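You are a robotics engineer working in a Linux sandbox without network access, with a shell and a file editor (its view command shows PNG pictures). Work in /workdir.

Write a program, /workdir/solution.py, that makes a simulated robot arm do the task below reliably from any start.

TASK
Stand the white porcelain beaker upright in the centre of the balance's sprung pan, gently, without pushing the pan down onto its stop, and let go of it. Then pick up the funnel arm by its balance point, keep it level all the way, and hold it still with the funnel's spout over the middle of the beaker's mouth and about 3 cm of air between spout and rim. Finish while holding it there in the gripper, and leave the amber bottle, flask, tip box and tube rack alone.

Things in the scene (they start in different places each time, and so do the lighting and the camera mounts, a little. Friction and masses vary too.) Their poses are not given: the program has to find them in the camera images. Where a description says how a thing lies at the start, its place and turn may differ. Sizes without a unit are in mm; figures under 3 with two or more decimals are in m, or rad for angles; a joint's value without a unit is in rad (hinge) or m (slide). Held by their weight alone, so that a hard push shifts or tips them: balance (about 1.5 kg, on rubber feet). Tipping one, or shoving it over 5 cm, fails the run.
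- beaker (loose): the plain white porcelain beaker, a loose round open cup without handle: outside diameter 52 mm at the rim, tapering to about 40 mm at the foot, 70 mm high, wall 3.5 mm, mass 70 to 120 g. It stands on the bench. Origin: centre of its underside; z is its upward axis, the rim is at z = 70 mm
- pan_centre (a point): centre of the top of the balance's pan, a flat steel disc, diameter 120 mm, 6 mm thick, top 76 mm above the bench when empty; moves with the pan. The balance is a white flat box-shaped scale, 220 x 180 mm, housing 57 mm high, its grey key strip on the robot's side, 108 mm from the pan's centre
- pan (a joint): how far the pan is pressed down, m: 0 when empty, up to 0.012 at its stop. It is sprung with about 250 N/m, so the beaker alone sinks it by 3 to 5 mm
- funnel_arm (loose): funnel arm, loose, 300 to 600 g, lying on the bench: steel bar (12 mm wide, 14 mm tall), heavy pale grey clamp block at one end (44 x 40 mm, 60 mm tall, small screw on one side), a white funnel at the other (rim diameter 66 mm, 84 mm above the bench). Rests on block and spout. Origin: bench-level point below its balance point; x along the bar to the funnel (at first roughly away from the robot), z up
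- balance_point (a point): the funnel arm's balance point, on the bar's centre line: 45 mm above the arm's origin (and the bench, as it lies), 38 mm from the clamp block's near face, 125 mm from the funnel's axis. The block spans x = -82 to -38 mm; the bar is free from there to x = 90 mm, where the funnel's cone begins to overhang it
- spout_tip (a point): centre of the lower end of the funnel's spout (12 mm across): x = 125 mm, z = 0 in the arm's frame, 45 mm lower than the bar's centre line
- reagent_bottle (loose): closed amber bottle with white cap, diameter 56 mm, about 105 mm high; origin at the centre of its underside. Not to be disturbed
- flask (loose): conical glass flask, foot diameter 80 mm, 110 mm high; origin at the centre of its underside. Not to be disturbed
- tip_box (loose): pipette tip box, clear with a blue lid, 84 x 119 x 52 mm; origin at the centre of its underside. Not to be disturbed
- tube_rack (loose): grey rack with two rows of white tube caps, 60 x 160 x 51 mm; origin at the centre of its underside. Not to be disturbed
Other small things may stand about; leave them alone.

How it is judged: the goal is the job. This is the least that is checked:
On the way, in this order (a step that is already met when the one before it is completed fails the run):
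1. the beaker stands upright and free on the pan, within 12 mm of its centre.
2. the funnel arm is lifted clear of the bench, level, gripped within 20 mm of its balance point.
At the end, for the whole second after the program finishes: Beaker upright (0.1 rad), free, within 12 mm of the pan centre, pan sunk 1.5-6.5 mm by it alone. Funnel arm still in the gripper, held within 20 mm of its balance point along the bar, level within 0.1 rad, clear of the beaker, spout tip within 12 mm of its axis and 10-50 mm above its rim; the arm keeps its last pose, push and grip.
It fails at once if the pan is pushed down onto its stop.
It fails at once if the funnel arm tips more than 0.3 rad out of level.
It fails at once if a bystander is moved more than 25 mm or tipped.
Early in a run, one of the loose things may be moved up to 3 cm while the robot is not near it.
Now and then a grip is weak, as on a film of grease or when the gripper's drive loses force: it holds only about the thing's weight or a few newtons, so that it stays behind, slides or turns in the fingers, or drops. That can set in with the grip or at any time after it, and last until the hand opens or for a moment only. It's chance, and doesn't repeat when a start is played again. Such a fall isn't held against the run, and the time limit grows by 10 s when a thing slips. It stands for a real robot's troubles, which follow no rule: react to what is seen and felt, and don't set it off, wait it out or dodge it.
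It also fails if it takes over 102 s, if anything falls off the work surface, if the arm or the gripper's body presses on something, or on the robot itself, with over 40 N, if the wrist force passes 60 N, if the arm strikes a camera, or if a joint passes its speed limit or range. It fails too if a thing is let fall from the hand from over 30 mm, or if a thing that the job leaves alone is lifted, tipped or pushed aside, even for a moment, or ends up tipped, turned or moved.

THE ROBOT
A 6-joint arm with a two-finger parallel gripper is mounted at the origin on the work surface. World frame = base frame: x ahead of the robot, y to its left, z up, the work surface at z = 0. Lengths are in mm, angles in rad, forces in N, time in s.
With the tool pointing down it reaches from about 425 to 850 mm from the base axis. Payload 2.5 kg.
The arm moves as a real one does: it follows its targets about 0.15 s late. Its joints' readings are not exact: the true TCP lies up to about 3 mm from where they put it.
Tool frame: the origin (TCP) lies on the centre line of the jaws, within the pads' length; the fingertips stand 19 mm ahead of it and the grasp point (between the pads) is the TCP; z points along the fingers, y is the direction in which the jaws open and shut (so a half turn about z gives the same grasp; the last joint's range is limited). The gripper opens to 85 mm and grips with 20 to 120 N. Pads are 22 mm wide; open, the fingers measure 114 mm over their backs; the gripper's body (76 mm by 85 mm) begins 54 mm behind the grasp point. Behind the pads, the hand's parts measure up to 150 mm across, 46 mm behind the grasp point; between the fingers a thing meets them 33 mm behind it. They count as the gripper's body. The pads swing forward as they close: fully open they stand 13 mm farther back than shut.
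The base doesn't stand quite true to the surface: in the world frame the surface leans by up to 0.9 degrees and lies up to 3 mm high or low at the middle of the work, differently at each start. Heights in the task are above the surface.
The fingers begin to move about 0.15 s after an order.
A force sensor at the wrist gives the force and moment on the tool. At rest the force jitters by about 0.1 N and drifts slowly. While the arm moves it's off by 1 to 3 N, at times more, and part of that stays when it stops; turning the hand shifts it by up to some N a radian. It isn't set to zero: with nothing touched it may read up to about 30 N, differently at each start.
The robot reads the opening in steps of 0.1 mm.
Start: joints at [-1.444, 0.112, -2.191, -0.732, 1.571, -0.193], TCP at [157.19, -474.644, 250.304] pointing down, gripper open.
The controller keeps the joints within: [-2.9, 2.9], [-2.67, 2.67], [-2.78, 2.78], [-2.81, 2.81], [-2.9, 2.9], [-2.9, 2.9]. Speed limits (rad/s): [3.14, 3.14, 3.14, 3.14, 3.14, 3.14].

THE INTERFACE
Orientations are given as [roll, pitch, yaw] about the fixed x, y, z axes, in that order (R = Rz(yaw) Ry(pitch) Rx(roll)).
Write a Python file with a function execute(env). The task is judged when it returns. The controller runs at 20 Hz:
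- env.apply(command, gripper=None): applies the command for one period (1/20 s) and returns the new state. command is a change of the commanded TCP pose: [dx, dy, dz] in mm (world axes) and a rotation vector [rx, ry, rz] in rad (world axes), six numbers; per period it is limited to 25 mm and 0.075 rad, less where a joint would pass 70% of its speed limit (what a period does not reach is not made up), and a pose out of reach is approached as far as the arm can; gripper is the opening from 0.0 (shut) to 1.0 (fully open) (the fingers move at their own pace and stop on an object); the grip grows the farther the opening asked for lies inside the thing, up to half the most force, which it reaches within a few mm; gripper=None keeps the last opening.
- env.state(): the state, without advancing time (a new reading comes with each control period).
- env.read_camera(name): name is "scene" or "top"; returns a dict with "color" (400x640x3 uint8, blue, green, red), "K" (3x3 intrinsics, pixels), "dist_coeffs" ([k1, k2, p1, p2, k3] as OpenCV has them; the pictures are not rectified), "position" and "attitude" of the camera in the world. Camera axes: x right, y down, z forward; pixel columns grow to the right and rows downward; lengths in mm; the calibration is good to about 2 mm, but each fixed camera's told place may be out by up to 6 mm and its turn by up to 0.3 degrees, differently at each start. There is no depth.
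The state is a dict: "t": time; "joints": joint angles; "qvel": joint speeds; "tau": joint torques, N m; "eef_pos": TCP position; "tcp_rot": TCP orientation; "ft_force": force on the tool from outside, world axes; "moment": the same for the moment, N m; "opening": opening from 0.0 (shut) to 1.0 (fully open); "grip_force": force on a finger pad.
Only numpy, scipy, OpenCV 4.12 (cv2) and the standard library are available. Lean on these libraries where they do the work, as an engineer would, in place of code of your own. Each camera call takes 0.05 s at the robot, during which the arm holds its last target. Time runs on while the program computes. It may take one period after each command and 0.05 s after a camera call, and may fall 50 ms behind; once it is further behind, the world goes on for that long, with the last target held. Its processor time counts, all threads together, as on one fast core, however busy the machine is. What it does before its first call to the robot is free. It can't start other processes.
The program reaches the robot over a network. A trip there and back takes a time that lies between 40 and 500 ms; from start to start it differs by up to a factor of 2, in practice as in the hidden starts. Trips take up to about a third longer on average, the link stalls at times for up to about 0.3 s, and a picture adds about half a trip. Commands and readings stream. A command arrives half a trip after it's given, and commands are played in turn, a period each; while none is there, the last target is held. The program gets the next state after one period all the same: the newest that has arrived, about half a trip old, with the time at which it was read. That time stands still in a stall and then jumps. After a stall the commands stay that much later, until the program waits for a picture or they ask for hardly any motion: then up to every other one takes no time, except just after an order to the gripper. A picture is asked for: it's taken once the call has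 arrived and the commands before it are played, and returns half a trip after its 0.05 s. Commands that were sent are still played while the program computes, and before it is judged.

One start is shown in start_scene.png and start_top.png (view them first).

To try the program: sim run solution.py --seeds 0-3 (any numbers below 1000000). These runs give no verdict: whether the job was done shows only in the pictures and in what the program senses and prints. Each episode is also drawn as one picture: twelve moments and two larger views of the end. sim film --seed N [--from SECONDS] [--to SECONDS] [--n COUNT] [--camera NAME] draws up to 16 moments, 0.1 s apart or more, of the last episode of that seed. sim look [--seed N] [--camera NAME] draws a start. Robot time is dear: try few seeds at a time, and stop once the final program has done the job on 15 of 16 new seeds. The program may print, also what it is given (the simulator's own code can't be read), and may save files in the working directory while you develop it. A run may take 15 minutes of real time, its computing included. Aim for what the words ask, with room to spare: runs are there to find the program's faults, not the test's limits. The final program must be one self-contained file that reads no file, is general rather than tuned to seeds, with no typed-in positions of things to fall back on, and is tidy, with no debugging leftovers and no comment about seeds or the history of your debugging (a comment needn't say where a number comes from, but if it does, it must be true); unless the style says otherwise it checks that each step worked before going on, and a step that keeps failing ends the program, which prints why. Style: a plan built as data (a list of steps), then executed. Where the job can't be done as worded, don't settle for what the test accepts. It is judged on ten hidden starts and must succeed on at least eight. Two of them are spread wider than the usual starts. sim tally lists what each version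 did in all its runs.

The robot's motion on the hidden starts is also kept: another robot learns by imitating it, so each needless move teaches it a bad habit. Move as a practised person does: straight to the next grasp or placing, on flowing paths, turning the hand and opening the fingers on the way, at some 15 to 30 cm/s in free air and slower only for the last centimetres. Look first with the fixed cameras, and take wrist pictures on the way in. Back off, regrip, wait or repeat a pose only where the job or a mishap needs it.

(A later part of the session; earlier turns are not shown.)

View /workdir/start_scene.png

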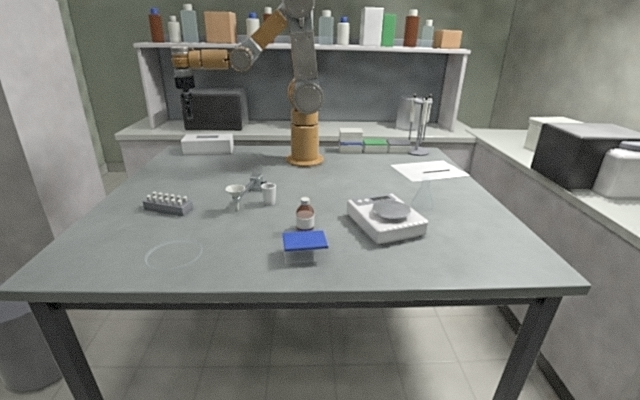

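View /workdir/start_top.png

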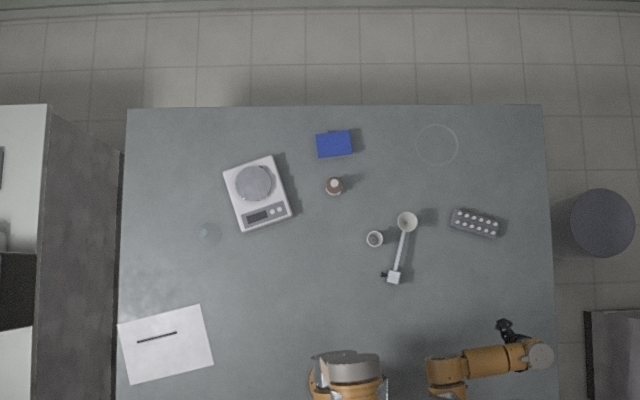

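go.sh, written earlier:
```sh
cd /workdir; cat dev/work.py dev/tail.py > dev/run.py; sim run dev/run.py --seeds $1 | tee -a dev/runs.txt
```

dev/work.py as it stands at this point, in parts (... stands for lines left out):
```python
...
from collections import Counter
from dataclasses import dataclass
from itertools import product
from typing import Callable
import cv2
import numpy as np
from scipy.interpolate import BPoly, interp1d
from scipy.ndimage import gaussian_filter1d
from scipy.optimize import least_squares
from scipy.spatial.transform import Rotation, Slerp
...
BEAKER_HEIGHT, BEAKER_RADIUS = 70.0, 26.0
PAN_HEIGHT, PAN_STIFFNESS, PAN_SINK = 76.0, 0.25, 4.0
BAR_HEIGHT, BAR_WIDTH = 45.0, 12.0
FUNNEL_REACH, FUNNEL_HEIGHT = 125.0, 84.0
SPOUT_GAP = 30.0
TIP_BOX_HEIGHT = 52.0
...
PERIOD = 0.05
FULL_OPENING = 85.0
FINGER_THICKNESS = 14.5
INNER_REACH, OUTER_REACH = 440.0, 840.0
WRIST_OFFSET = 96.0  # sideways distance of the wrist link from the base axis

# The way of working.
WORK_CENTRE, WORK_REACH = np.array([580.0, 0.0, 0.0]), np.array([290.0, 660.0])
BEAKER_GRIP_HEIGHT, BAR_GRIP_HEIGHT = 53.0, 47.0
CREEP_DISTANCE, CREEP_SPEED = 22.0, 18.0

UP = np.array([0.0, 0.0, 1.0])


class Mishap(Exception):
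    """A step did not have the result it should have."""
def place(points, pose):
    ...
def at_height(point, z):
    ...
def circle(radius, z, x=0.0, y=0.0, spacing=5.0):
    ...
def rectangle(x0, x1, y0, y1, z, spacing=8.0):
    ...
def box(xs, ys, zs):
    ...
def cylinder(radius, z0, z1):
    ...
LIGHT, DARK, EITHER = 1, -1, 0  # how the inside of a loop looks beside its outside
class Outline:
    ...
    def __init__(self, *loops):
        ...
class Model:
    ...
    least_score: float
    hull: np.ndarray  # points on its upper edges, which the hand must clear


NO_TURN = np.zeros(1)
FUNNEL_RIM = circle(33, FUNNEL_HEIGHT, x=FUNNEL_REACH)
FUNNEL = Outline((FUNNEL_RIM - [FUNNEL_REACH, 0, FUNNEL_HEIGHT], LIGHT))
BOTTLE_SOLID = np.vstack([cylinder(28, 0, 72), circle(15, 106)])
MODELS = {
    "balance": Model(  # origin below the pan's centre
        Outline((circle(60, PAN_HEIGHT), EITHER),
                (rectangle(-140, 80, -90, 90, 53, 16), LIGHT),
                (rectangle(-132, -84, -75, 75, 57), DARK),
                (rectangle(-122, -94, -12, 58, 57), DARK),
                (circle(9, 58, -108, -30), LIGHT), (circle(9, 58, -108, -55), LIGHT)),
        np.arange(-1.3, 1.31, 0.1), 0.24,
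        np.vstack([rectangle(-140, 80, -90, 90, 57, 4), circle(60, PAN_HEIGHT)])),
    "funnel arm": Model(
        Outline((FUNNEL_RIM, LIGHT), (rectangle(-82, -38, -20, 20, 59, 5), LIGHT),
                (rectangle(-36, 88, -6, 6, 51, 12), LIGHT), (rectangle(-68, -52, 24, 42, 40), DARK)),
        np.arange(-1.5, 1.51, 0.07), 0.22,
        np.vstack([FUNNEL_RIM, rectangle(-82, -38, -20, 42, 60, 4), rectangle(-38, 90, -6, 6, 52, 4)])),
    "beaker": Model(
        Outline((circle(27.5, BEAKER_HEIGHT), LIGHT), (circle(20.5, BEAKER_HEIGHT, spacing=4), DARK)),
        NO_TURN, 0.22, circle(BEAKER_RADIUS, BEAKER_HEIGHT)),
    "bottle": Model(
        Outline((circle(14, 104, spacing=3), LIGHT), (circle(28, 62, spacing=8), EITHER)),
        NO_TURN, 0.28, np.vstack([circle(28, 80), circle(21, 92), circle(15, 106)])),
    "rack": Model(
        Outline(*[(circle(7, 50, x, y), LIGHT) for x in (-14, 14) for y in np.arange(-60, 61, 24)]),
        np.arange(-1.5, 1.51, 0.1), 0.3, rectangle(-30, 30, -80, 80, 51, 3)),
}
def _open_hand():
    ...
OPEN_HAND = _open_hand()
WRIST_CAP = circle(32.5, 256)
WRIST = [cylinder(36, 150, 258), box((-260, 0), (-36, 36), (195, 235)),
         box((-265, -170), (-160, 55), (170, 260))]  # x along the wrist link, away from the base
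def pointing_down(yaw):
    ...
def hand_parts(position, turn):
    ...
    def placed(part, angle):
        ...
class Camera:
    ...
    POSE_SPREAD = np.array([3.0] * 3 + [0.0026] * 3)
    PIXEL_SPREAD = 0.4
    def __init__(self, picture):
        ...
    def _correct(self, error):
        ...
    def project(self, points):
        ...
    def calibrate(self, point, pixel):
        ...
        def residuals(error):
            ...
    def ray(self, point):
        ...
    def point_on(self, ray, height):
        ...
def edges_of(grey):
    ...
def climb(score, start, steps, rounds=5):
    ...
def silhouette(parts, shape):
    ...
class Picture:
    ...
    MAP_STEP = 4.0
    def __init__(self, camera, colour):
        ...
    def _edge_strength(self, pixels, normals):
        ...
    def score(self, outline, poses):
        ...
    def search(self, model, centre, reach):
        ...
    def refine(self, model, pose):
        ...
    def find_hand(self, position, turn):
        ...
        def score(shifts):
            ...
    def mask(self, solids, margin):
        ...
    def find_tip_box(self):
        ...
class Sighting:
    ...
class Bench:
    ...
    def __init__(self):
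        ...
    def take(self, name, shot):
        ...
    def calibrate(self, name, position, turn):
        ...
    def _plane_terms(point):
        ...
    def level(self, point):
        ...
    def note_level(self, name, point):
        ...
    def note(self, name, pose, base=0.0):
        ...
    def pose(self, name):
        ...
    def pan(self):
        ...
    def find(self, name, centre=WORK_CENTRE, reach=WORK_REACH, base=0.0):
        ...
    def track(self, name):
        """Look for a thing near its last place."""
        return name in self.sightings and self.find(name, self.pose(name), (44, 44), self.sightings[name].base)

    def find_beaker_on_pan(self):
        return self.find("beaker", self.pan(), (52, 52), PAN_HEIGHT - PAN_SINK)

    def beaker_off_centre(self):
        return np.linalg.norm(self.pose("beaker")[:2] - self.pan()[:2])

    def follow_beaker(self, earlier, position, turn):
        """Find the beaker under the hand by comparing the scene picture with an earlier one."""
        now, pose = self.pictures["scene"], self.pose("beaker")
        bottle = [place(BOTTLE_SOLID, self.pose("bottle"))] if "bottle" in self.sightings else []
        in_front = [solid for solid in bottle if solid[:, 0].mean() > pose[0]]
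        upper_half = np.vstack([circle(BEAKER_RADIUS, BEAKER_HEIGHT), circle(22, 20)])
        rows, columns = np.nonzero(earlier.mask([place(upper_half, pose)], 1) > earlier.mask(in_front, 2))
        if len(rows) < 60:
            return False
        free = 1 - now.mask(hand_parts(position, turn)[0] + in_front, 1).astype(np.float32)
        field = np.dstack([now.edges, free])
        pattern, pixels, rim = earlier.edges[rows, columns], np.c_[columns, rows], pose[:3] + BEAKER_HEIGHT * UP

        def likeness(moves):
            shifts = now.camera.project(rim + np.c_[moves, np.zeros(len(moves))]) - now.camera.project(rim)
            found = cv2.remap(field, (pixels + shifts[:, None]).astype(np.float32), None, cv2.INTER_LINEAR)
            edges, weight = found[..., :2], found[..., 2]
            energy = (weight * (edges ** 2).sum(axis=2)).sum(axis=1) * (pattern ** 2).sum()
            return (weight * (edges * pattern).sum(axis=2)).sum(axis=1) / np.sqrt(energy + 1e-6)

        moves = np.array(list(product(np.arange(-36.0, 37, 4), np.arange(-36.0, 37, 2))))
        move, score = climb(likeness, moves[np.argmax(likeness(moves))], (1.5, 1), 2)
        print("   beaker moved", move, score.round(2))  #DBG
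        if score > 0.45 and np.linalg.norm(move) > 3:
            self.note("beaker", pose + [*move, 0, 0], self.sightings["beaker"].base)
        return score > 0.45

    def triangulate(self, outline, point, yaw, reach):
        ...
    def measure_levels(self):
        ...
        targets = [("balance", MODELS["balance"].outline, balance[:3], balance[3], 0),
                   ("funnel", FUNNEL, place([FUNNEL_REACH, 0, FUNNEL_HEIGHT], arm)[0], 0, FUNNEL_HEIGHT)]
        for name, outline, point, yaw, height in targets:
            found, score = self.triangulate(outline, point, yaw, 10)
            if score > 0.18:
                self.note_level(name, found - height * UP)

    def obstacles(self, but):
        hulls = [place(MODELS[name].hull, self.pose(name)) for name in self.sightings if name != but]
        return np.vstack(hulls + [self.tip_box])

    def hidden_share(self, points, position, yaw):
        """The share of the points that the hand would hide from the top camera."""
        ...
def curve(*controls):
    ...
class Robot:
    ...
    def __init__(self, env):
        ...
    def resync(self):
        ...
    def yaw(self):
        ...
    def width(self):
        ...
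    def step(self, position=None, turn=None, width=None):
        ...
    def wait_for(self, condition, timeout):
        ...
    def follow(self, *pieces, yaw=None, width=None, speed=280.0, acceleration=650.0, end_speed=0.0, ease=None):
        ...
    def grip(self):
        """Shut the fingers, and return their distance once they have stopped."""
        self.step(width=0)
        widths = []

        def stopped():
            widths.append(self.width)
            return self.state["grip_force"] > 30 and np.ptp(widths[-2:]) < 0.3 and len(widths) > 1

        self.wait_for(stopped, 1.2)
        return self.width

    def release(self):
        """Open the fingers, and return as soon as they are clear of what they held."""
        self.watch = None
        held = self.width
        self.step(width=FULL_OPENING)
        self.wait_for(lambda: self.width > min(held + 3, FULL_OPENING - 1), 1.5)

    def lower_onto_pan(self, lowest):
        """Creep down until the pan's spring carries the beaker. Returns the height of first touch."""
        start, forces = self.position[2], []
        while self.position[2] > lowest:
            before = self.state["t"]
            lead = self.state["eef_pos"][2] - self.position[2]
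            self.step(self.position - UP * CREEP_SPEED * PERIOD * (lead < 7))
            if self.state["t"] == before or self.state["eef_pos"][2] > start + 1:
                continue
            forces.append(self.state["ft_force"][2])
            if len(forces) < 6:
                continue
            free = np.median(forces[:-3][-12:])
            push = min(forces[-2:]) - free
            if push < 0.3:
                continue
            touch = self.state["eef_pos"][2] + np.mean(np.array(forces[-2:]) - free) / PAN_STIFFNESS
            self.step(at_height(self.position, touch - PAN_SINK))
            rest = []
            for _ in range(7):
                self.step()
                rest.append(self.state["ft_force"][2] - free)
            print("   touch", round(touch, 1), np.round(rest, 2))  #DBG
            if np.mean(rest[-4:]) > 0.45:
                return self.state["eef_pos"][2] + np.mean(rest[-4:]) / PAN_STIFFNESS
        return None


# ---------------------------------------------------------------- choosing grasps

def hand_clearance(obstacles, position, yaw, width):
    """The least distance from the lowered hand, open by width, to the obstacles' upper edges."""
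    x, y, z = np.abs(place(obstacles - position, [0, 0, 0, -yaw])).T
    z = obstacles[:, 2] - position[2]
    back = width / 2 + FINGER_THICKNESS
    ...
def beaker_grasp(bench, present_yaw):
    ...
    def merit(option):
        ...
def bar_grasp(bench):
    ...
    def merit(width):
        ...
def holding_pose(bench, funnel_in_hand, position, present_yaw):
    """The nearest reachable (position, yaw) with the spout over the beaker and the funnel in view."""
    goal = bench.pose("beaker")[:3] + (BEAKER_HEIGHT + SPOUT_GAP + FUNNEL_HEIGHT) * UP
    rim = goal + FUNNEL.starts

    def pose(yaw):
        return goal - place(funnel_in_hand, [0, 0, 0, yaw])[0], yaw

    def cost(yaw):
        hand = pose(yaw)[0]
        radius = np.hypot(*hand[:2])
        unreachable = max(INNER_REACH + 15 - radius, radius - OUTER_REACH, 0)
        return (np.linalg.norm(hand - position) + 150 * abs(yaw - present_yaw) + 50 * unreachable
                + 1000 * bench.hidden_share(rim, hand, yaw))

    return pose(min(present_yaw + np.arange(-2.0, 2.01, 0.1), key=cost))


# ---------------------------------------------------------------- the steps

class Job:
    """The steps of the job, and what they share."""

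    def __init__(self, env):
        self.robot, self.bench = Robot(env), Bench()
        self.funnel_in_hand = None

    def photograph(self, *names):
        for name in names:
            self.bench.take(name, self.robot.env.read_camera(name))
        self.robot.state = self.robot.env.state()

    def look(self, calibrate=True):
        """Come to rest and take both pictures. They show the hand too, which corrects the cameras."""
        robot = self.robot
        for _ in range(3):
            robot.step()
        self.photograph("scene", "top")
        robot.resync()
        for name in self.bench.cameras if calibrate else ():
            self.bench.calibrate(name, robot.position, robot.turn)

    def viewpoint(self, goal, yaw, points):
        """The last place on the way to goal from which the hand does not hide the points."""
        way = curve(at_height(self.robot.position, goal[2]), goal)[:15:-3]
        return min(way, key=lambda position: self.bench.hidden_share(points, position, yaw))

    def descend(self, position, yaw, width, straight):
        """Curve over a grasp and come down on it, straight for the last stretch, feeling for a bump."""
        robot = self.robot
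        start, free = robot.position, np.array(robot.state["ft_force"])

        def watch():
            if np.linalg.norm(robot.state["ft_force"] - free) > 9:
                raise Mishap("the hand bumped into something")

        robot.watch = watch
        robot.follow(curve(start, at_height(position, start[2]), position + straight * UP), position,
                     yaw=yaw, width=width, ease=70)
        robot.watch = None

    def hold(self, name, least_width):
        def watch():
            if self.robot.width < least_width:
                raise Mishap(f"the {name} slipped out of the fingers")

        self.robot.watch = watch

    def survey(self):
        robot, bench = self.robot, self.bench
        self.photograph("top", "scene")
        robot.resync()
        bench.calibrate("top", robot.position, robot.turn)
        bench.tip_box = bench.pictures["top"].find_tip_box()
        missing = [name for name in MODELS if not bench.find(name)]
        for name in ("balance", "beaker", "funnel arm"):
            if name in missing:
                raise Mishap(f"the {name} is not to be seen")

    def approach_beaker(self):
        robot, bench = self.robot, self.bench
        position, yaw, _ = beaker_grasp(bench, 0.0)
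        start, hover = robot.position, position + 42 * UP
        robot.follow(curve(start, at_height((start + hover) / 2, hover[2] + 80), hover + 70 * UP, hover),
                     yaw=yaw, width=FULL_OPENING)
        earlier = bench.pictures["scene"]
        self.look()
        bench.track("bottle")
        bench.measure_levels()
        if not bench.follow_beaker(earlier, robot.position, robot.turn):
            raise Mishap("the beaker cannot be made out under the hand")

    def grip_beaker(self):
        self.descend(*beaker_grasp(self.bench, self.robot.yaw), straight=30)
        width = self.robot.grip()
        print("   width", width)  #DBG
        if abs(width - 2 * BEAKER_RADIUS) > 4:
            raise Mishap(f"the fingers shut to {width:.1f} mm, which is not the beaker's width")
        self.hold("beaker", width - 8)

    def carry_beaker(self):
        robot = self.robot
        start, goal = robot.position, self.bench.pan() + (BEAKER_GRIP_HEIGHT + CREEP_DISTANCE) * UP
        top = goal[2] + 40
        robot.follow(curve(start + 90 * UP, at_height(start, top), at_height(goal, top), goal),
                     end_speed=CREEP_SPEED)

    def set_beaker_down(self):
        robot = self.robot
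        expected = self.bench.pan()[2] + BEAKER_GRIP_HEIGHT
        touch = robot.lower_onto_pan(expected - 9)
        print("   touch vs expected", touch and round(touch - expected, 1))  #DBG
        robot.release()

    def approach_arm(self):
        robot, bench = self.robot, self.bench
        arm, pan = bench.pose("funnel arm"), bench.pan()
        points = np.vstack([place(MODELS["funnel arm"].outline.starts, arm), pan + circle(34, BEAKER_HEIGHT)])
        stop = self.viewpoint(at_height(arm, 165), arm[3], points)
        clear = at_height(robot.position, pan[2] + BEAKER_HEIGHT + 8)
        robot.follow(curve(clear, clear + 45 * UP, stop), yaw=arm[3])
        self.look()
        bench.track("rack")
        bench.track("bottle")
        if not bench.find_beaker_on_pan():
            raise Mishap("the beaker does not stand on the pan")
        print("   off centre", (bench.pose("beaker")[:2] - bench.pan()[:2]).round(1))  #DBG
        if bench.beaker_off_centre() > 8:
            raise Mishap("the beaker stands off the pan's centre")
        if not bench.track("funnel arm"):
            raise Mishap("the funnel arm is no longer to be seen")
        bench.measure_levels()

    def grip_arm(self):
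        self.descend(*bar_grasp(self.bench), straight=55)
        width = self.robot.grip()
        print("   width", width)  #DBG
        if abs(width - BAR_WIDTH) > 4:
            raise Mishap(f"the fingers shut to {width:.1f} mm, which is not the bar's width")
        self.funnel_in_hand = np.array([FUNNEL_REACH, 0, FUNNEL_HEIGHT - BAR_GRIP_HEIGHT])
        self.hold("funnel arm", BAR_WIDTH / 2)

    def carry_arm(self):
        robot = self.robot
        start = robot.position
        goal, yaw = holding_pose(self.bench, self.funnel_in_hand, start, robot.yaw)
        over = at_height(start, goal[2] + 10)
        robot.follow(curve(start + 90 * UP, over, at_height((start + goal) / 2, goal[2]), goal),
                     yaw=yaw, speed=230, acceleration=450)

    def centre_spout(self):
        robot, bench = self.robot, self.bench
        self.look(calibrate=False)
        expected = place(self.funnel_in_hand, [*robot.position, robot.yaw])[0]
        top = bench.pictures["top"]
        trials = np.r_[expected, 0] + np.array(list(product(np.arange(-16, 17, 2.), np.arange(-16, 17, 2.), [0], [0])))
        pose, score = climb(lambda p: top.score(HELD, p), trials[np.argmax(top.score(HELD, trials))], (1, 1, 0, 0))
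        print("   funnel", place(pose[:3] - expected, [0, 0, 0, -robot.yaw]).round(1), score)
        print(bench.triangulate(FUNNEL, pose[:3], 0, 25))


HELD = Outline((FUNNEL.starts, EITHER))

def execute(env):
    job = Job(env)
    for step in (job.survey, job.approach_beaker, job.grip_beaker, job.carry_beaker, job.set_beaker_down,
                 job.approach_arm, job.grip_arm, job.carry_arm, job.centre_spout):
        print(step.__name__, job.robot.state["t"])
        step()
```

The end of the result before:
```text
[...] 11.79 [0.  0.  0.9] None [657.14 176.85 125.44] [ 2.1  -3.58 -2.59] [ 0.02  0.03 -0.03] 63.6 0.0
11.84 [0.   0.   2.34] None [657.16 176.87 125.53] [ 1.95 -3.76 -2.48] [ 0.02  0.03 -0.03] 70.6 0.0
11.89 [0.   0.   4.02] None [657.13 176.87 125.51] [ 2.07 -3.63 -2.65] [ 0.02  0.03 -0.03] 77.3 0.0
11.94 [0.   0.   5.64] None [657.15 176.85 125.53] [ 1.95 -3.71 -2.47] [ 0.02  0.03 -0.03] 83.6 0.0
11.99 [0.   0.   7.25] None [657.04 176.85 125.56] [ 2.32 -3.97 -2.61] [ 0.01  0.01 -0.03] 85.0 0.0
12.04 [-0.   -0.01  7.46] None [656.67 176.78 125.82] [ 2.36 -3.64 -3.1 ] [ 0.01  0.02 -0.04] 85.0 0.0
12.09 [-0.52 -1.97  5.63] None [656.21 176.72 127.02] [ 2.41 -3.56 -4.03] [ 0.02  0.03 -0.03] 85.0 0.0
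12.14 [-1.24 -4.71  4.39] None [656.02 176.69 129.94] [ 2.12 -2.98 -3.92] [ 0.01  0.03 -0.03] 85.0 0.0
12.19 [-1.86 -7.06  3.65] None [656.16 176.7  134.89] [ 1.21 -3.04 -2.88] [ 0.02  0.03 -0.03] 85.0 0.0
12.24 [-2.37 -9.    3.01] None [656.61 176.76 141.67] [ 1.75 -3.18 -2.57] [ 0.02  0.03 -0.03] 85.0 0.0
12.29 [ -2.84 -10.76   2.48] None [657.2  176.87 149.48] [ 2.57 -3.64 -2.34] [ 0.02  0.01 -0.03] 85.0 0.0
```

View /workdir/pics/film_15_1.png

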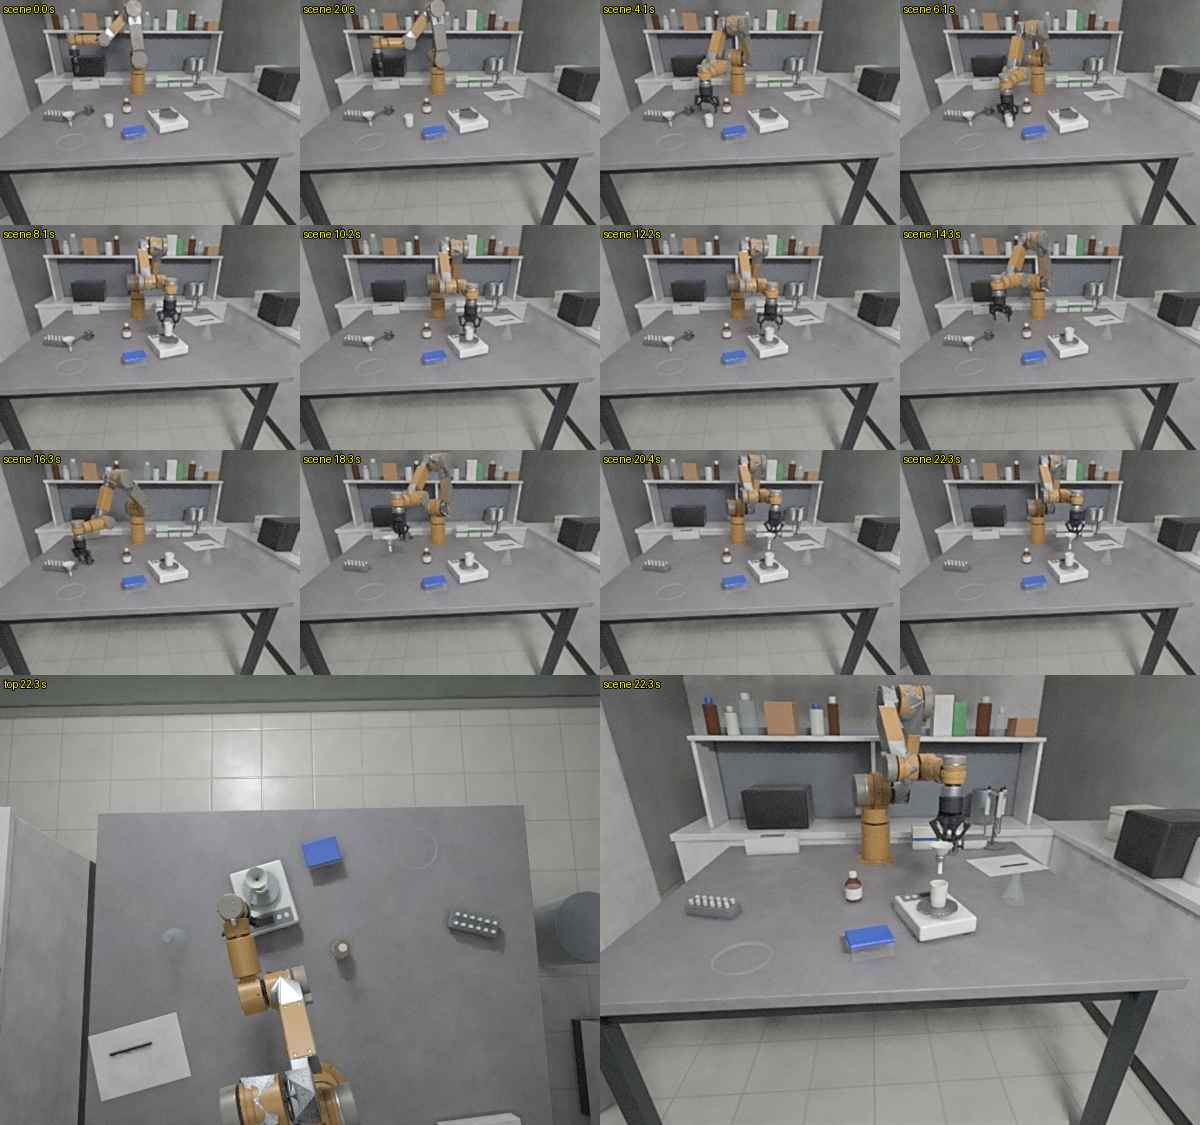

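```bash
cd /workdir; cat > dev/ed.py <<'E'
s=open('/workdir/dev/work.py').read()
def rep(a,b):
    global s
    assert s.count(a)==1,(s.count(a),a); s=s.replace(a,b)
def between(a,b,new):
    global s
    i=s.index(a); j=s.index(b,i) if b else len(s); s=s[:i]+new+s[j:]
def save(): open('/workdir/dev/work.py','w').write(s)
E
cat > /tmp/e.py <<'E'
exec(open('/workdir/dev/ed.py').read())
between('    def lower_onto_pan','# ---------------------------------------------------------------- choosing','''    def creep(self, lowest, speed, threshold):
        """Go down slowly to a height, or until pushed back. Returns the upward force read before any touch."""
        start, forces = self.position[2], []
        for _ in range(200):
            before, lead = self.state["t"], self.state["eef_pos"][2] - self.position[2]
            drop = speed * PERIOD if lead < 0.45 * speed else 0  # never far ahead of the readings
            self.step(at_height(self.position, max(self.position[2] - drop, lowest)))
            if self.state["t"] > before and self.state["eef_pos"][2] < start + 1:
                forces.append(self.state["ft_force"][2])
            free = np.median(forces[:-3][-16:]) if len(forces) > 5 else None
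            if free is not None and np.mean(forces[-3:]) - free > threshold:
                self.step(at_height(self.position, max(self.state["eef_pos"][2], self.position[2])))
                return free
            if self.position[2] <= lowest and free is not None:
                return free
        raise Mishap("the arm does not go down")

    def resting_force(self):
        """Let the arm reach its target, and return the upward force there."""
        self.wait_for(lambda: abs(self.state["eef_pos"][2] - self.position[2]) < 1.5, 0.6)
        forces = []
        for _ in range(4):
            self.step()
            forces.append(self.state["ft_force"][2])
        return np.mean(forces)


''')
rep('''    def obstacles(self, but):''','''    def find_held_funnel(self, expected):
        """The centre of the carried funnel's rim, or None if the cameras do not both see it near there."""
        top = self.pictures["top"]
        trials = np.r_[expected, 0] + np.array(list(product(range(-30, 31, 2), range(-30, 31, 2), [0], [0])))
        guess = trials[np.argmax(top.score(FUNNEL_ALOFT, trials))]
        pose, top_score = climb(lambda poses: top.score(FUNNEL_ALOFT, poses), guess, (1, 1, 0, 0), 3)
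        rim, scene_score = self.triangulate(FUNNEL, pose[:3], 0, 40)
        print("   held funnel", (rim - expected).round(1), top_score.round(2))  #DBG
        return rim if min(top_score, scene_score) > 0.18 else None

    def obstacles(self, but):''')
rep('BOTTLE_SOLID =','FUNNEL_ALOFT = Outline((FUNNEL.starts, EITHER))  # the white balance lies behind it\nBOTTLE_SOLID =')
between('class Job:',None,'''class Job:
    """The steps of the job, and what they share."""

    def __init__(self, env):
        self.robot, self.bench = Robot(env), Bench()
        self.load = None  # the name of the thing in the hand
        self.picked_at = None  # the hand's (position, yaw) when it gripped that thing
        self.funnel_in_hand = None

    def photograph(self):
        for name in ("scene", "top"):
            self.bench.take(name, self.robot.env.read_camera(name))
        self.robot.state = self.robot.env.state()
        self.robot.resync()

    def look(self):
        """Come to rest and take both pictures. If they show the open hand, it corrects the cameras."""
        robot = self.robot
        for _ in range(3):
            robot.step()
        self.photograph()
        if robot.width > FULL_OPENING - 2:
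            for name in self.bench.cameras:
                self.bench.calibrate(name, robot.position, robot.turn)

    def take_hold(self, name, thickness, grasp, straight):
        """Curve over a grasp, come down on it, straight for the last stretch, and grip."""
        robot, (position, yaw, width) = self.robot, grasp
        start, free = robot.position, np.array(robot.state["ft_force"])

        def feel_for_bump():
            if np.linalg.norm(robot.state["ft_force"] - free) > 9:
                raise Mishap(f"the hand bumped into something on its way to the {name}")

        def feel_for_loss():
            if robot.width < thickness - 7:
                raise Mishap(f"the {name} slipped out of the fingers")

        robot.watch = feel_for_bump
        robot.follow(curve(start, at_height(position, start[2]), position + straight * UP), position,
                     yaw=yaw, width=width, ease=70)
        robot.watch = None
        robot.grip()
        print("   width", robot.width, robot.state["grip_force"])  #DBG
        if abs(robot.width - thickness) > 4:
            raise Mishap(f"the fingers shut to {robot.width:.1f} mm, which does not fit the {name}")
        self.load, self.picked_at, robot.watch = name, (position, yaw), feel_for_loss

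    def let_go(self):
        self.robot.release()
        self.load = None

    def survey(self):
        robot, bench = self.robot, self.bench
        self.photograph()
        bench.calibrate("top", robot.position, robot.turn)
        bench.tip_box = bench.pictures["top"].find_tip_box()
        for name in MODELS:
            if not bench.find(name) and name in ("balance", "beaker", "funnel arm"):
                raise Mishap(f"the {name} is not to be seen")

    def hover_over_beaker(self):
        robot, bench = self.robot, self.bench
        position, yaw, _ = beaker_grasp(bench, 0.0)
        start, hover = robot.position, position + 42 * UP
        robot.follow(curve(start, at_height((start + hover) / 2, hover[2] + 80), hover + 70 * UP, hover),
                     yaw=yaw, width=FULL_OPENING)
        earlier = bench.pictures["scene"]
        self.look()
        bench.track("bottle")
        bench.measure_levels()
        if not bench.follow_beaker(earlier, robot.position, robot.turn):
            raise Mishap("the beaker cannot be made out under the hand")

    def grip_beaker(self):
        self.take_hold("beaker", BEAKER_GRIP_WIDTH, beaker_grasp(self.bench, self.robot.yaw), straight=30)

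    def carry_beaker(self):
        robot = self.robot
        start, goal = robot.position, self.bench.pan() + (BEAKER_GRIP_HEIGHT + CREEP_DISTANCE) * UP
        top = goal[2] + min(40, np.linalg.norm(goal - start) / 4)
        robot.follow(curve(at_height(start, goal[2] - 8), at_height(start, top), at_height(goal, top), goal),
                     end_speed=CREEP_SPEED)

    def set_beaker_down(self):
        """Lower the beaker until the pan's spring carries its weight, then let go."""
        robot = self.robot
        seated = self.bench.pan()[2] + BEAKER_GRIP_HEIGHT - PAN_SINK
        lowest = seated
        while True:
            free = robot.creep(lowest, CREEP_SPEED, 0.75)
            sunk = (robot.resting_force() - free) / PAN_STIFFNESS
            print("   sunk", round(sunk, 1), "at", round(robot.position[2] - seated, 1))  #DBG
            if sunk > 1.8:
                break
            if robot.position[2] < seated - 5:
                raise Mishap("the pan cannot be felt under the beaker")
            lowest = min(lowest, robot.position[2] - 2)
        self.let_go()

    def approach_arm(self):
        """Go most of the way to the funnel arm, stopping where the hand hides neither it nor the pan."""
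        robot, bench = self.robot, self.bench
        arm, pan = bench.pose("funnel arm"), bench.pan()
        points = np.vstack([place(MODELS["funnel arm"].outline.starts, arm), pan + circle(34, BEAKER_HEIGHT)])
        way = curve(at_height(robot.position, LOOK_HEIGHT), at_height(arm, LOOK_HEIGHT))[:15:-3]
        stop = min(way, key=lambda position: bench.hidden_share(points, position, arm[3]))
        clear = at_height(robot.position, pan[2] + BEAKER_HEIGHT + 8)
        robot.follow(curve(clear, clear + 45 * UP, stop), yaw=arm[3])
        self.look()
        if not bench.find_beaker_on_pan():
            raise Mishap("the beaker does not stand on the pan")
        print("   off centre", (bench.pose("beaker")[:2] - bench.pan()[:2]).round(1))  #DBG
        if not bench.beaker_is_centred():
            raise Mishap("the beaker stands off the pan's centre")
        if not bench.track("funnel arm"):
            raise Mishap("the funnel arm is no longer to be seen")
        bench.track("rack")
        bench.measure_levels()

    def grip_arm(self):
        self.take_hold("funnel arm", BAR_WIDTH, bar_grasp(self.bench), straight=55)
        self.funnel_in_hand = np.array([FUNNEL_REACH, 0, FUNNEL_HEIGHT - BAR_GRIP_HEIGHT])

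    def carry_arm(self):
        robot = self.robot
        start = robot.position
        goal, yaw = holding_pose(self.bench, self.funnel_in_hand, start, robot.yaw)
        over = at_height(start, goal[2] + 10)
        robot.follow(curve(start + 90 * UP, over, at_height((start + goal) / 2, goal[2]), goal),
                     yaw=yaw, speed=230, acceleration=450)

    def centre_spout(self):
        """Check by sight how the funnel arm lies in the hand and where the spout is; trim if need be."""
        robot, bench = self.robot, self.bench
        for _ in range(3):
            self.look()
            robot.watch()
            expected = place(self.funnel_in_hand, [*robot.position, robot.yaw])[0]
            rim = bench.find_held_funnel(expected)
            if rim is None:
                raise Mishap("the funnel is not to be seen over the beaker")
            if abs(rim[2] - expected[2]) > 7 or np.linalg.norm(rim - expected) > 14:
                raise Mishap("the funnel arm has slid or turned in the fingers")
            miss = bench.funnel_goal() - rim
            print("   miss", miss.round(1))  #DBG
            if np.linalg.norm(miss[:2]) < 4 and abs(miss[2]) < 8:
                return
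            robot.follow(robot.position + miss, speed=60, acceleration=300)
        raise Mishap("the spout does not come to rest over the beaker")

    def free_hand(self):
        """Put back whatever is still held, open the hand and lift it clear."""
        robot = self.robot
        robot.watch = None
        if self.load and robot.width > BAR_WIDTH / 2:
            position, yaw = self.picked_at
            start, above = robot.position, position + 35 * UP
            if np.linalg.norm((start - position)[:2]) > 5:
                top = max(start[2], position[2] + 150)
                robot.follow(curve(start, at_height(start, top), at_height(position, top), position + 90 * UP),
                             above, yaw=yaw, speed=230, acceleration=450, end_speed=30)
            robot.creep(position[2], 30, 8)
            robot.resting_force()
        robot.release(min(robot.width + 14, FULL_OPENING) if robot.position[2] < LOOK_HEIGHT else FULL_OPENING)
        self.load = None

    def survey_again(self):
        """Step aside, and find out where the beaker and the funnel arm are now."""
        robot, bench = self.robot, self.bench
        start, yaw = robot.position, robot.yaw
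        wanted = [place(MODELS[name].outline.starts, bench.pose(name)) for name in ("beaker", "funnel arm")]
        points = np.vstack(wanted + [bench.pan() + circle(50, 40), at_height(start, 50) + circle(90, 0)])
        places = [at_height(start, max(start[2], LOOK_HEIGHT + 20)) + offset
                  for reach in (160, 240, 320) for offset in circle(reach, 0, spacing=80)]
        stop = min((p for p in places if INNER_REACH < np.hypot(*p[:2]) < 680),
                   key=lambda p: 1500 * bench.hidden_share(points, p, yaw) + np.linalg.norm(p - start))
        robot.follow(curve(at_height(start, max(start[2], 120)), at_height(start, stop[2]), stop))
        robot.release()
        robot.wait_for(lambda: robot.width > FULL_OPENING - 1, 1)
        self.look()
        for name in ("balance", "bottle", "rack"):
            bench.track(name)
        if not (bench.find_beaker_on_pan() or bench.find("beaker")):
            raise Mishap("the beaker is not to be seen standing anywhere")
        if not (bench.track("funnel arm") or bench.find("funnel arm")):
            raise Mishap("the funnel arm is not to be seen standing anywhere")


# ---------------------------------------------------------------- the plan

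@dataclass(frozen=True)
class Step:
    name: str
    action: Callable[[Job], None]  # raises a Mishap if it did not work
    needed: Callable[[Job], bool] = lambda job: True


def beaker_not_placed(job):
    return not job.bench.beaker_is_centred()


def build_plan(job):
    """The steps that lead from the job's present state to its end."""
    if job.surveyed:
        opening = [Step("free the hand", Job.free_hand), Step("survey the bench again", Job.survey_again)]
    else:
        opening = [Step("survey the bench", Job.survey)]
    return opening + [
        Step("hover over the beaker", Job.hover_over_beaker, beaker_not_placed),
        Step("grip the beaker", Job.grip_beaker, beaker_not_placed),
        Step("carry the beaker to the pan", Job.carry_beaker, beaker_not_placed),
        Step("set the beaker down", Job.set_beaker_down, beaker_not_placed),
        Step("approach the funnel arm", Job.approach_arm),
        Step("grip the funnel arm", Job.grip_arm),
        Step("carry the funnel arm to the beaker", Job.carry_arm),
        Step("centre the spout", Job.centre_spout),
    ]


def execute(env):
    job, failures = Job(env), Counter()
    plan = build_plan(job)
    while plan:
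        step = plan.pop(0)
        print(step.name, round(job.robot.state["t"], 1))  #DBG
        try:
            if step.needed(job):
                step.action(job)
        except Mishap as mishap:
            failures[step.name] += 1
            print(f"Could not {step.name}: {mishap}.")
            if failures[step.name] == TRIES:
                print(f"Giving up: that step has failed {TRIES} times.")
                return
            plan = build_plan(job)
    print("Done: the beaker stands on the pan and the spout is held over it.")
''')
rep('''                raise Mishap(f"the {name} is not to be seen")
''','''                raise Mishap(f"the {name} is not to be seen")
        self.surveyed = True
''')
rep('''        self.load = None  # the name''','''        self.surveyed = False
        self.load = None  # the name''')
between('    def beaker_off_centre','    def follow_beaker','''    def beaker_is_centred(self):
        return self.sightings["beaker"].base > 0 and np.linalg.norm((self.pose("beaker")[:3] - self.pan())[:2]) < 8

    def funnel_goal(self):
        """Where the centre of the funnel's rim belongs."""
        return self.pose("beaker")[:3] + (BEAKER_HEIGHT + SPOUT_GAP + FUNNEL_HEIGHT) * UP

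''')
rep('goal = bench.pose("beaker")[:3] + (BEAKER_HEIGHT + SPOUT_GAP + FUNNEL_HEIGHT) * UP','goal = bench.funnel_goal()')
between('        """Shut the fingers, and','        self.step(width=0)','        """Shut the fingers until they stop on something."""\n')
rep('''        self.wait_for(stopped, 1.2)
        return self.width
''','''        self.wait_for(stopped, 1.2)
''')
between('    def release(self):','    def creep','''    def release(self, width=FULL_OPENING):
        """Open the fingers, and return as soon as they are clear of what they held."""
        self.watch = None
        held = self.width
        self.step(width=width)
        self.wait_for(lambda: self.width > min(held + 3, width - 1), 1.5)

''')
rep('CREEP_DISTANCE, CREEP_SPEED = 22.0, 18.0','BEAKER_GRIP_WIDTH = 50.0\nLOOK_HEIGHT = 165.0\nCREEP_DISTANCE, CREEP_SPEED = 22.0, 18.0\nTRIES = 3')
save()
E
python3 /tmp/e.py; bash dev/go.sh 2-7 | grep -vE "find (bal|rack|bott)"
```

```text
seed 2: ran (35.14 s, 1.18 s of it while the program computed)
  peaks (forces smoothed over 0.04 s; joint_speed as a share of its limit): {'wrist_N': 5.36, 'joint_speed': 0.45}
  printed:
    survey the bench 0.0
       hand top [ 0.5 -1.2] 0.32
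       find funnel arm [ 587.75 -210.25    0.      0.59] 0.37
       find beaker [615.75 -34.     0.     0.  ] 0.44
    hover over the beaker 0.4
       beaker grasp [615.8 -34.   53. ] -0.16 85.0 40.853312766594584
       hand scene [ 0.1 -0.3] 0.41
       hand top [ 0.  -1.7] 0.34
       tri -6.0 2.0 0.11
       tri -6.0 2.0 0.47
       beaker moved [0.  0.5] 0.97
    grip the beaker 4.6
       beaker grasp [612.6 -34.   49.1] -0.16 85.0 41.477044173137145
       width 49.92505854800937 62.51091927755624
    carry the beaker to the pan 5.9
    set the beaker down 7.7
       sunk 0.5 at 24.8
       sunk 7.1 at 0.0
    approach the funnel arm 10.6
       hand scene [ 0.1 -0.2] 0.39
       hand top [ 0.  -0.6] 0.32
       find beaker [667.09 193.22  69.09   0.  ] 0.46
       off centre [1.  0.7]
       find funnel arm [ 584.73 -210.43   -4.66    0.6 ] 0.36
       tri -5.0 5.0 0.08
       tri -2.0 1.0 0.46
    grip the funnel arm 12.8
       bar grasp [ 584.8 -210.5   41.8] 40 73.29425446226392
       width 10.773302107728336 61.61102056503296
    carry the funnel arm to the beaker 15.0
    Could not carry the funnel arm to the beaker: the funnel arm slipped out of the fingers.
    free the hand 15.6
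    survey the bench again 16.0
       hand scene [0.5 1. ] 0.32
       hand top [0.8 0. ] 0.26
       find beaker [667.12 193.54  68.87   0.  ] 0.47
       find funnel arm [ 583.51 -208.92   -5.17    0.59] 0.38
    hover over the beaker 18.5
       beaker grasp [667.1 193.6 121.8] 0.28 85.0 29.89405963598314
       hand scene [-0.4  0.1] 0.46
       hand top [-0.3 -0.5] 0.41
       tri 2.5 1.0 0.25
       tri -1.5 0.0 0.36
       beaker moved [ 0.75 -1.  ] 0.84
    grip the beaker 21.6
       beaker grasp [666.2 193.1 123.6] 0.28 85.0 29.770668857013163
       width 49.399531615925056 61.82873381534591
    carry the beaker to the pan 22.8
    set the beaker down 23.4
       sunk 1.1 at 22.2
       sunk 5.2 at 0.0
    approach the funnel arm 26.2
       hand scene [ 0.1 -0.5] 0.39
       hand top [ 0.  -0.3] 0.33
       find beaker [673.97 219.22  70.8    0.  ] 0.47
       off centre [-0.5  1. ]
       find funnel arm [ 583.31 -209.3    -5.28    0.59] 0.36
       tri -0.5 1.0 0.24
       tri -1.5 0.0 0.45
    grip the funnel arm 28.4
       bar grasp [ 583.3 -209.3   41.7] 40 71.45660256496615
       width 10.773302107728336 61.24197006225586
    carry the funnel arm to the beaker 30.6
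    centre the spout 33.1
       tri -1.5 1.0 0.27
       held funnel [-0.4 -0.6 -1.5] 0.38
       miss [0.6 1.3 2.3]
    Done: the beaker stands on the pan and the spout is held over it.
    LOG /workdir/data/r387261023.pkl
seed 3: ran (19.72 s, 0.85 s of it while the program computed)
  peaks (forces smoothed over 0.04 s; joint_speed as a share of its limit): {'wrist_N': 6.01, 'joint_speed': 0.3}
  printed:
    survey the bench 0.0
       hand top [2.8 1. ] 0.29
       find funnel arm [ 453.75 -168.5     0.     -0.23] 0.33
       find beaker [ 689.25 -118.25    0.      0.  ] 0.34
    hover over the beaker 0.6
       beaker grasp [ 689.2 -118.3   53. ] -0.17 85.0 48.93801344986732
       hand scene [-0.2  0. ] 0.39
       hand top [ 0.4 -1. ] 0.32
       tri -7.0 -3.0 0.26
       tri -7.0 0.0 0.32
       beaker moved [-0.75  0.  ] 0.98
    grip the beaker 5.0
       beaker grasp [ 688.2 -117.9   47.1] -0.17 85.0 49.47346833459085
       width 49.136768149882904 62.21836827113293
    carry the beaker to the pan 6.4
    set the beaker down 8.3
       sunk 3.5 at 0.0
    approach the funnel arm 10.9
       hand scene [0. 0.] 0.32
       hand top [-0.8 -0.3] 0.25
       find beaker [561.6  110.12  66.23   0.  ] 0.38
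       off centre [0.2 1. ]
       find funnel arm [ 451.99 -169.62   -6.17   -0.23] 0.32
       tri -0.5 -1.0 0.21
       tri -0.5 0.0 0.35
    grip the funnel arm 13.1
       bar grasp [ 452.  -169.6   41.2] 30 8.9576370989207
       width 10.773302107728336 62.40106701850891
    carry the funnel arm to the beaker 15.0
    centre the spout 17.5
       tri -3.0 0.0 0.43
       held funnel [-1.6 -0.6 -3. ] 0.33
       miss [1.7 0.9 3.2]
    Done: the beaker stands on the pan and the spout is held over it.
    LOG /workdir/data/r367294704.pkl
seed 4: ran (21.17 s, 0.87 s of it while the program computed)
  peaks (forces smoothed over 0.04 s; joint_speed as a share of its limit): {'wrist_N': 5.95, 'joint_speed': 0.26}
  printed:
    survey the bench 0.0
       hand top [-0.4  3.4] 0.3
       find funnel arm [ 529.25 -298.25    0.      0.11] 0.35
       find beaker [ 661.5 -115.5    0.     0. ] 0.36
    hover over the beaker 0.5
       beaker grasp [ 661.5 -115.5   53. ] -0.17 85.0 60.46236433341994
       hand scene [-1.1 -3. ] 0.39
       hand top [ 1.5 -0.9] 0.32
       tri 0.0 1.0 0.26
       tri -0.5 1.0 0.25
       beaker moved [0.75 0.5 ] 0.97
    grip the beaker 4.8
       beaker grasp [ 659.2 -112.1   52.7] -0.17 85.0 60.97542184123074
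       width 49.92505854800937 62.25234802812338
    carry the beaker to the pan 6.2
    set the beaker down 8.0
       sunk 3.5 at 0.0
    approach the funnel arm 10.5
       hand scene [ 0.1 -0.8] 0.39
       hand top [ 0.5 -0.1] 0.34
       find beaker [691.16 138.96  71.96   0.  ] 0.39
       off centre [ 0.3 -0.7]
       find funnel arm [ 527.59 -294.91   -0.41    0.11] 0.35
       tri -1.0 1.0 0.2
       tri -1.5 0.0 0.38
    grip the funnel arm 12.9
       bar grasp [ 527.7 -295.1   45.5] 40 23.175582443574484
       width 11.036065573770493 61.05639696121216
    carry the funnel arm to the beaker 15.1
    centre the spout 18.1
       tri 0.5 2.0 0.29
       held funnel [ 2.4 -3.5  0.5] 0.35
       miss [-2.3  3.9 -0.3]
       tri -2.0 3.0 0.28
       held funnel [ 3.7 -3.9 -2. ] 0.32
       miss [-1.3  0.1  2.6]
    Done: the beaker stands on the pan and the spout is held over it.
    LOG /workdir/data/r370029343.pkl
seed 5: ran (23.31 s, 0.88 s of it while the program computed)
  peaks (forces smoothed over 0.04 s; joint_speed as a share of its limit): {'wrist_N': 6.52, 'joint_speed': 0.25}
  printed:
    survey the bench 0.0
       hand top [-0.5  2.1] 0.29
       find funnel arm [ 517.5  -361.      0.      0.03] 0.37
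       find beaker [ 518.75 -120.75    0.      0.  ] 0.39
    hover over the beaker 0.4
       beaker grasp [ 518.8 -120.8   53. ] -0.23 85.0 69.70952489819425
       hand scene [-1.3 -1.7] 0.41
       hand top [ 0.8 -1.2] 0.35
       tri -10.0 -5.0 0.2
       tri -9.5 1.0 0.44
       beaker moved [ 0.75 -1.  ] 0.88
    grip the beaker 4.2
       beaker grasp [ 517.  -119.8   44.8] -0.23 85.0 70.22813074049591
       width 49.92505854800937 62.134257783181965
    carry the beaker to the pan 5.5
    set the beaker down 8.1
       sunk 6.9 at 7.2
    approach the funnel arm 10.1
       hand scene [ 0.1 -0.1] 0.39
       hand top [0.9 0. ] 0.31
       find beaker [522.12 331.26  63.57   0.  ] 0.45
       off centre [ 2.5 -0.3]
       find funnel arm [ 516.76 -360.01   -8.11    0.04] 0.38
       tri -3.0 -5.0 0.13
       tri -1.5 -1.0 0.44
    grip the funnel arm 13.2
       bar grasp [ 516.8 -360.    38.8] 40 18.342216648221644
       width 10.773302107728336 61.1019229888916
    carry the funnel arm to the beaker 15.3
    centre the spout 19.4
       tri -1.5 0.0 0.43
       held funnel [ 2.4 -3.5 -1.5] 0.35
       miss [-2.4  4.1  1.6]
       tri -3.5 -3.0 0.43
       held funnel [ 0.9  0.4 -3.5] 0.34
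       miss [ 1.6 -4.1  2.2]
       tri -1.5 0.0 0.44
       held funnel [ 1.2 -0.5 -1.5] 0.35
       miss [-0.4  0.8 -2.2]
    Done: the beaker stands on the pan and the spout is held over it.
    LOG /workdir/data/r372595534.pkl
seed 6: ran (18.83 s, 0.85 s of it while the program computed)
  peaks (forces smoothed over 0.04 s; joint_speed as a share of its limit): {'wrist_N': 5.78, 'joint_speed': 0.28}
  printed:
    survey the bench 0.0
       hand top [2.5 1.2] 0.29
       find funnel arm [ 475.5  -169.      0.     -0.11] 0.34
       find beaker [614.25 -92.25   0.     0.  ] 0.35
    hover over the beaker 0.4
       beaker grasp [614.2 -92.2  53. ] 0.85 85.0 22.070546673283854
       hand scene [-1.2 -0.7] 0.4
       hand top [ 0.1 -1.5] 0.21
       tri -0.5 0.0 0.27
       tri -1.5 0.0 0.3
       beaker moved [ 0.  -0.5] 0.87
    grip the beaker 4.6
       beaker grasp [611.2 -92.   52. ] 0.85 85.0 22.207173809648605
       width 49.793676814988295 62.22413382260129
    carry the beaker to the pan 5.8
    set the beaker down 7.7
       sunk 5.2 at 0.0
    approach the funnel arm 10.0
       hand scene [-0.2  0.1] 0.33
       hand top [-0.2  0.3] 0.28
       find beaker [559.55 167.31  71.47   0.  ] 0.38
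       off centre [-3.   1.2]
       find funnel arm [ 472.84 -168.94   -1.13   -0.11] 0.3
       tri 0.0 1.0 0.2
       tri 0.0 0.0 0.27
    grip the funnel arm 12.3
       bar grasp [ 472.8 -168.9   46.1] 40 145.88474652870445
       width 10.904683840749415 61.04971647262573
    carry the funnel arm to the beaker 14.2
    centre the spout 16.8
       tri -1.5 0.0 0.32
       held funnel [-2.8 -0.9 -1.5] 0.3
       miss [3.1 1.6 1.8]
    Done: the beaker stands on the pan and the spout is held over it.
    LOG /workdir/data/r384437642.pkl
seed 7: ran (22.17 s, 0.83 s of it while the program computed)
  peaks (forces smoothed over 0.04 s; joint_speed as a share of its limit): {'wrist_N': 5.86, 'joint_speed': 0.27}
  printed:
    survey the bench 0.0
       hand top [1.6 0.6] 0.3
       find funnel arm [ 458.   -336.75    0.      0.65] 0.32
       find beaker [ 629.5 -167.5    0.     0. ] 0.35
    hover over the beaker 0.5
       beaker grasp [ 629.5 -167.5   53. ] 0.24 85.0 36.130576838712805
       hand scene [ 0.5 -1.9] 0.41
       hand top [ 0.3 -0.6] 0.32
       tri 2.0 -1.0 0.27
       tri -10.0 -5.0 0.16
       beaker moved [-0.75  0.  ] 0.95
    grip the beaker 4.4
       beaker grasp [ 628.1 -166.8   53.3] 0.24 85.0 36.29141908755051
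       width 49.005386416861825 62.06556577119045
    carry the beaker to the pan 5.8
    set the beaker down 8.6
       sunk 1.8 at 23.9
       sunk 8.0 at 9.1
    approach the funnel arm 11.0
       hand scene [ 0.2 -1.1] 0.33
       hand top [ 0.8 -0.6] 0.26
       find beaker [602.72 346.61  73.72   0.  ] 0.38
       off centre [-1.   1.7]
       find funnel arm [ 479.22 -327.41   -0.16    0.65] 0.31
       tri -3.0 -3.0 0.23
       tri -6.0 -1.0 0.31
    grip the funnel arm 14.2
       bar grasp [ 479.7 -328.6   41.5] 40 43.44087423014333
       width 10.773302107728336 62.32166290283203
    carry the funnel arm to the beaker 16.6
    centre the spout 20.1
       tri -5.5 0.0 0.3
       held funnel [-2.  -0.3 -5.5] 0.35
       miss [2.  0.8 5.7]
    Done: the beaker stands on the pan and the spout is held over it.
    LOG /workdir/data/r391318556.pkl
seed 2 drawn, picture: /workdir/pics/film_21_2.png
seed 3 drawn, picture: /workdir/pics/film_21_3.png
seed 4 drawn, picture: /workdir/pics/film_21_4.png
seed 5 drawn, picture: /workdir/pics/film_21_5.png
seed 6 drawn, picture: /workdir/pics/film_21_6.png
seed 7 drawn, picture: /workdir/pics/film_21_7.png
6 run
```

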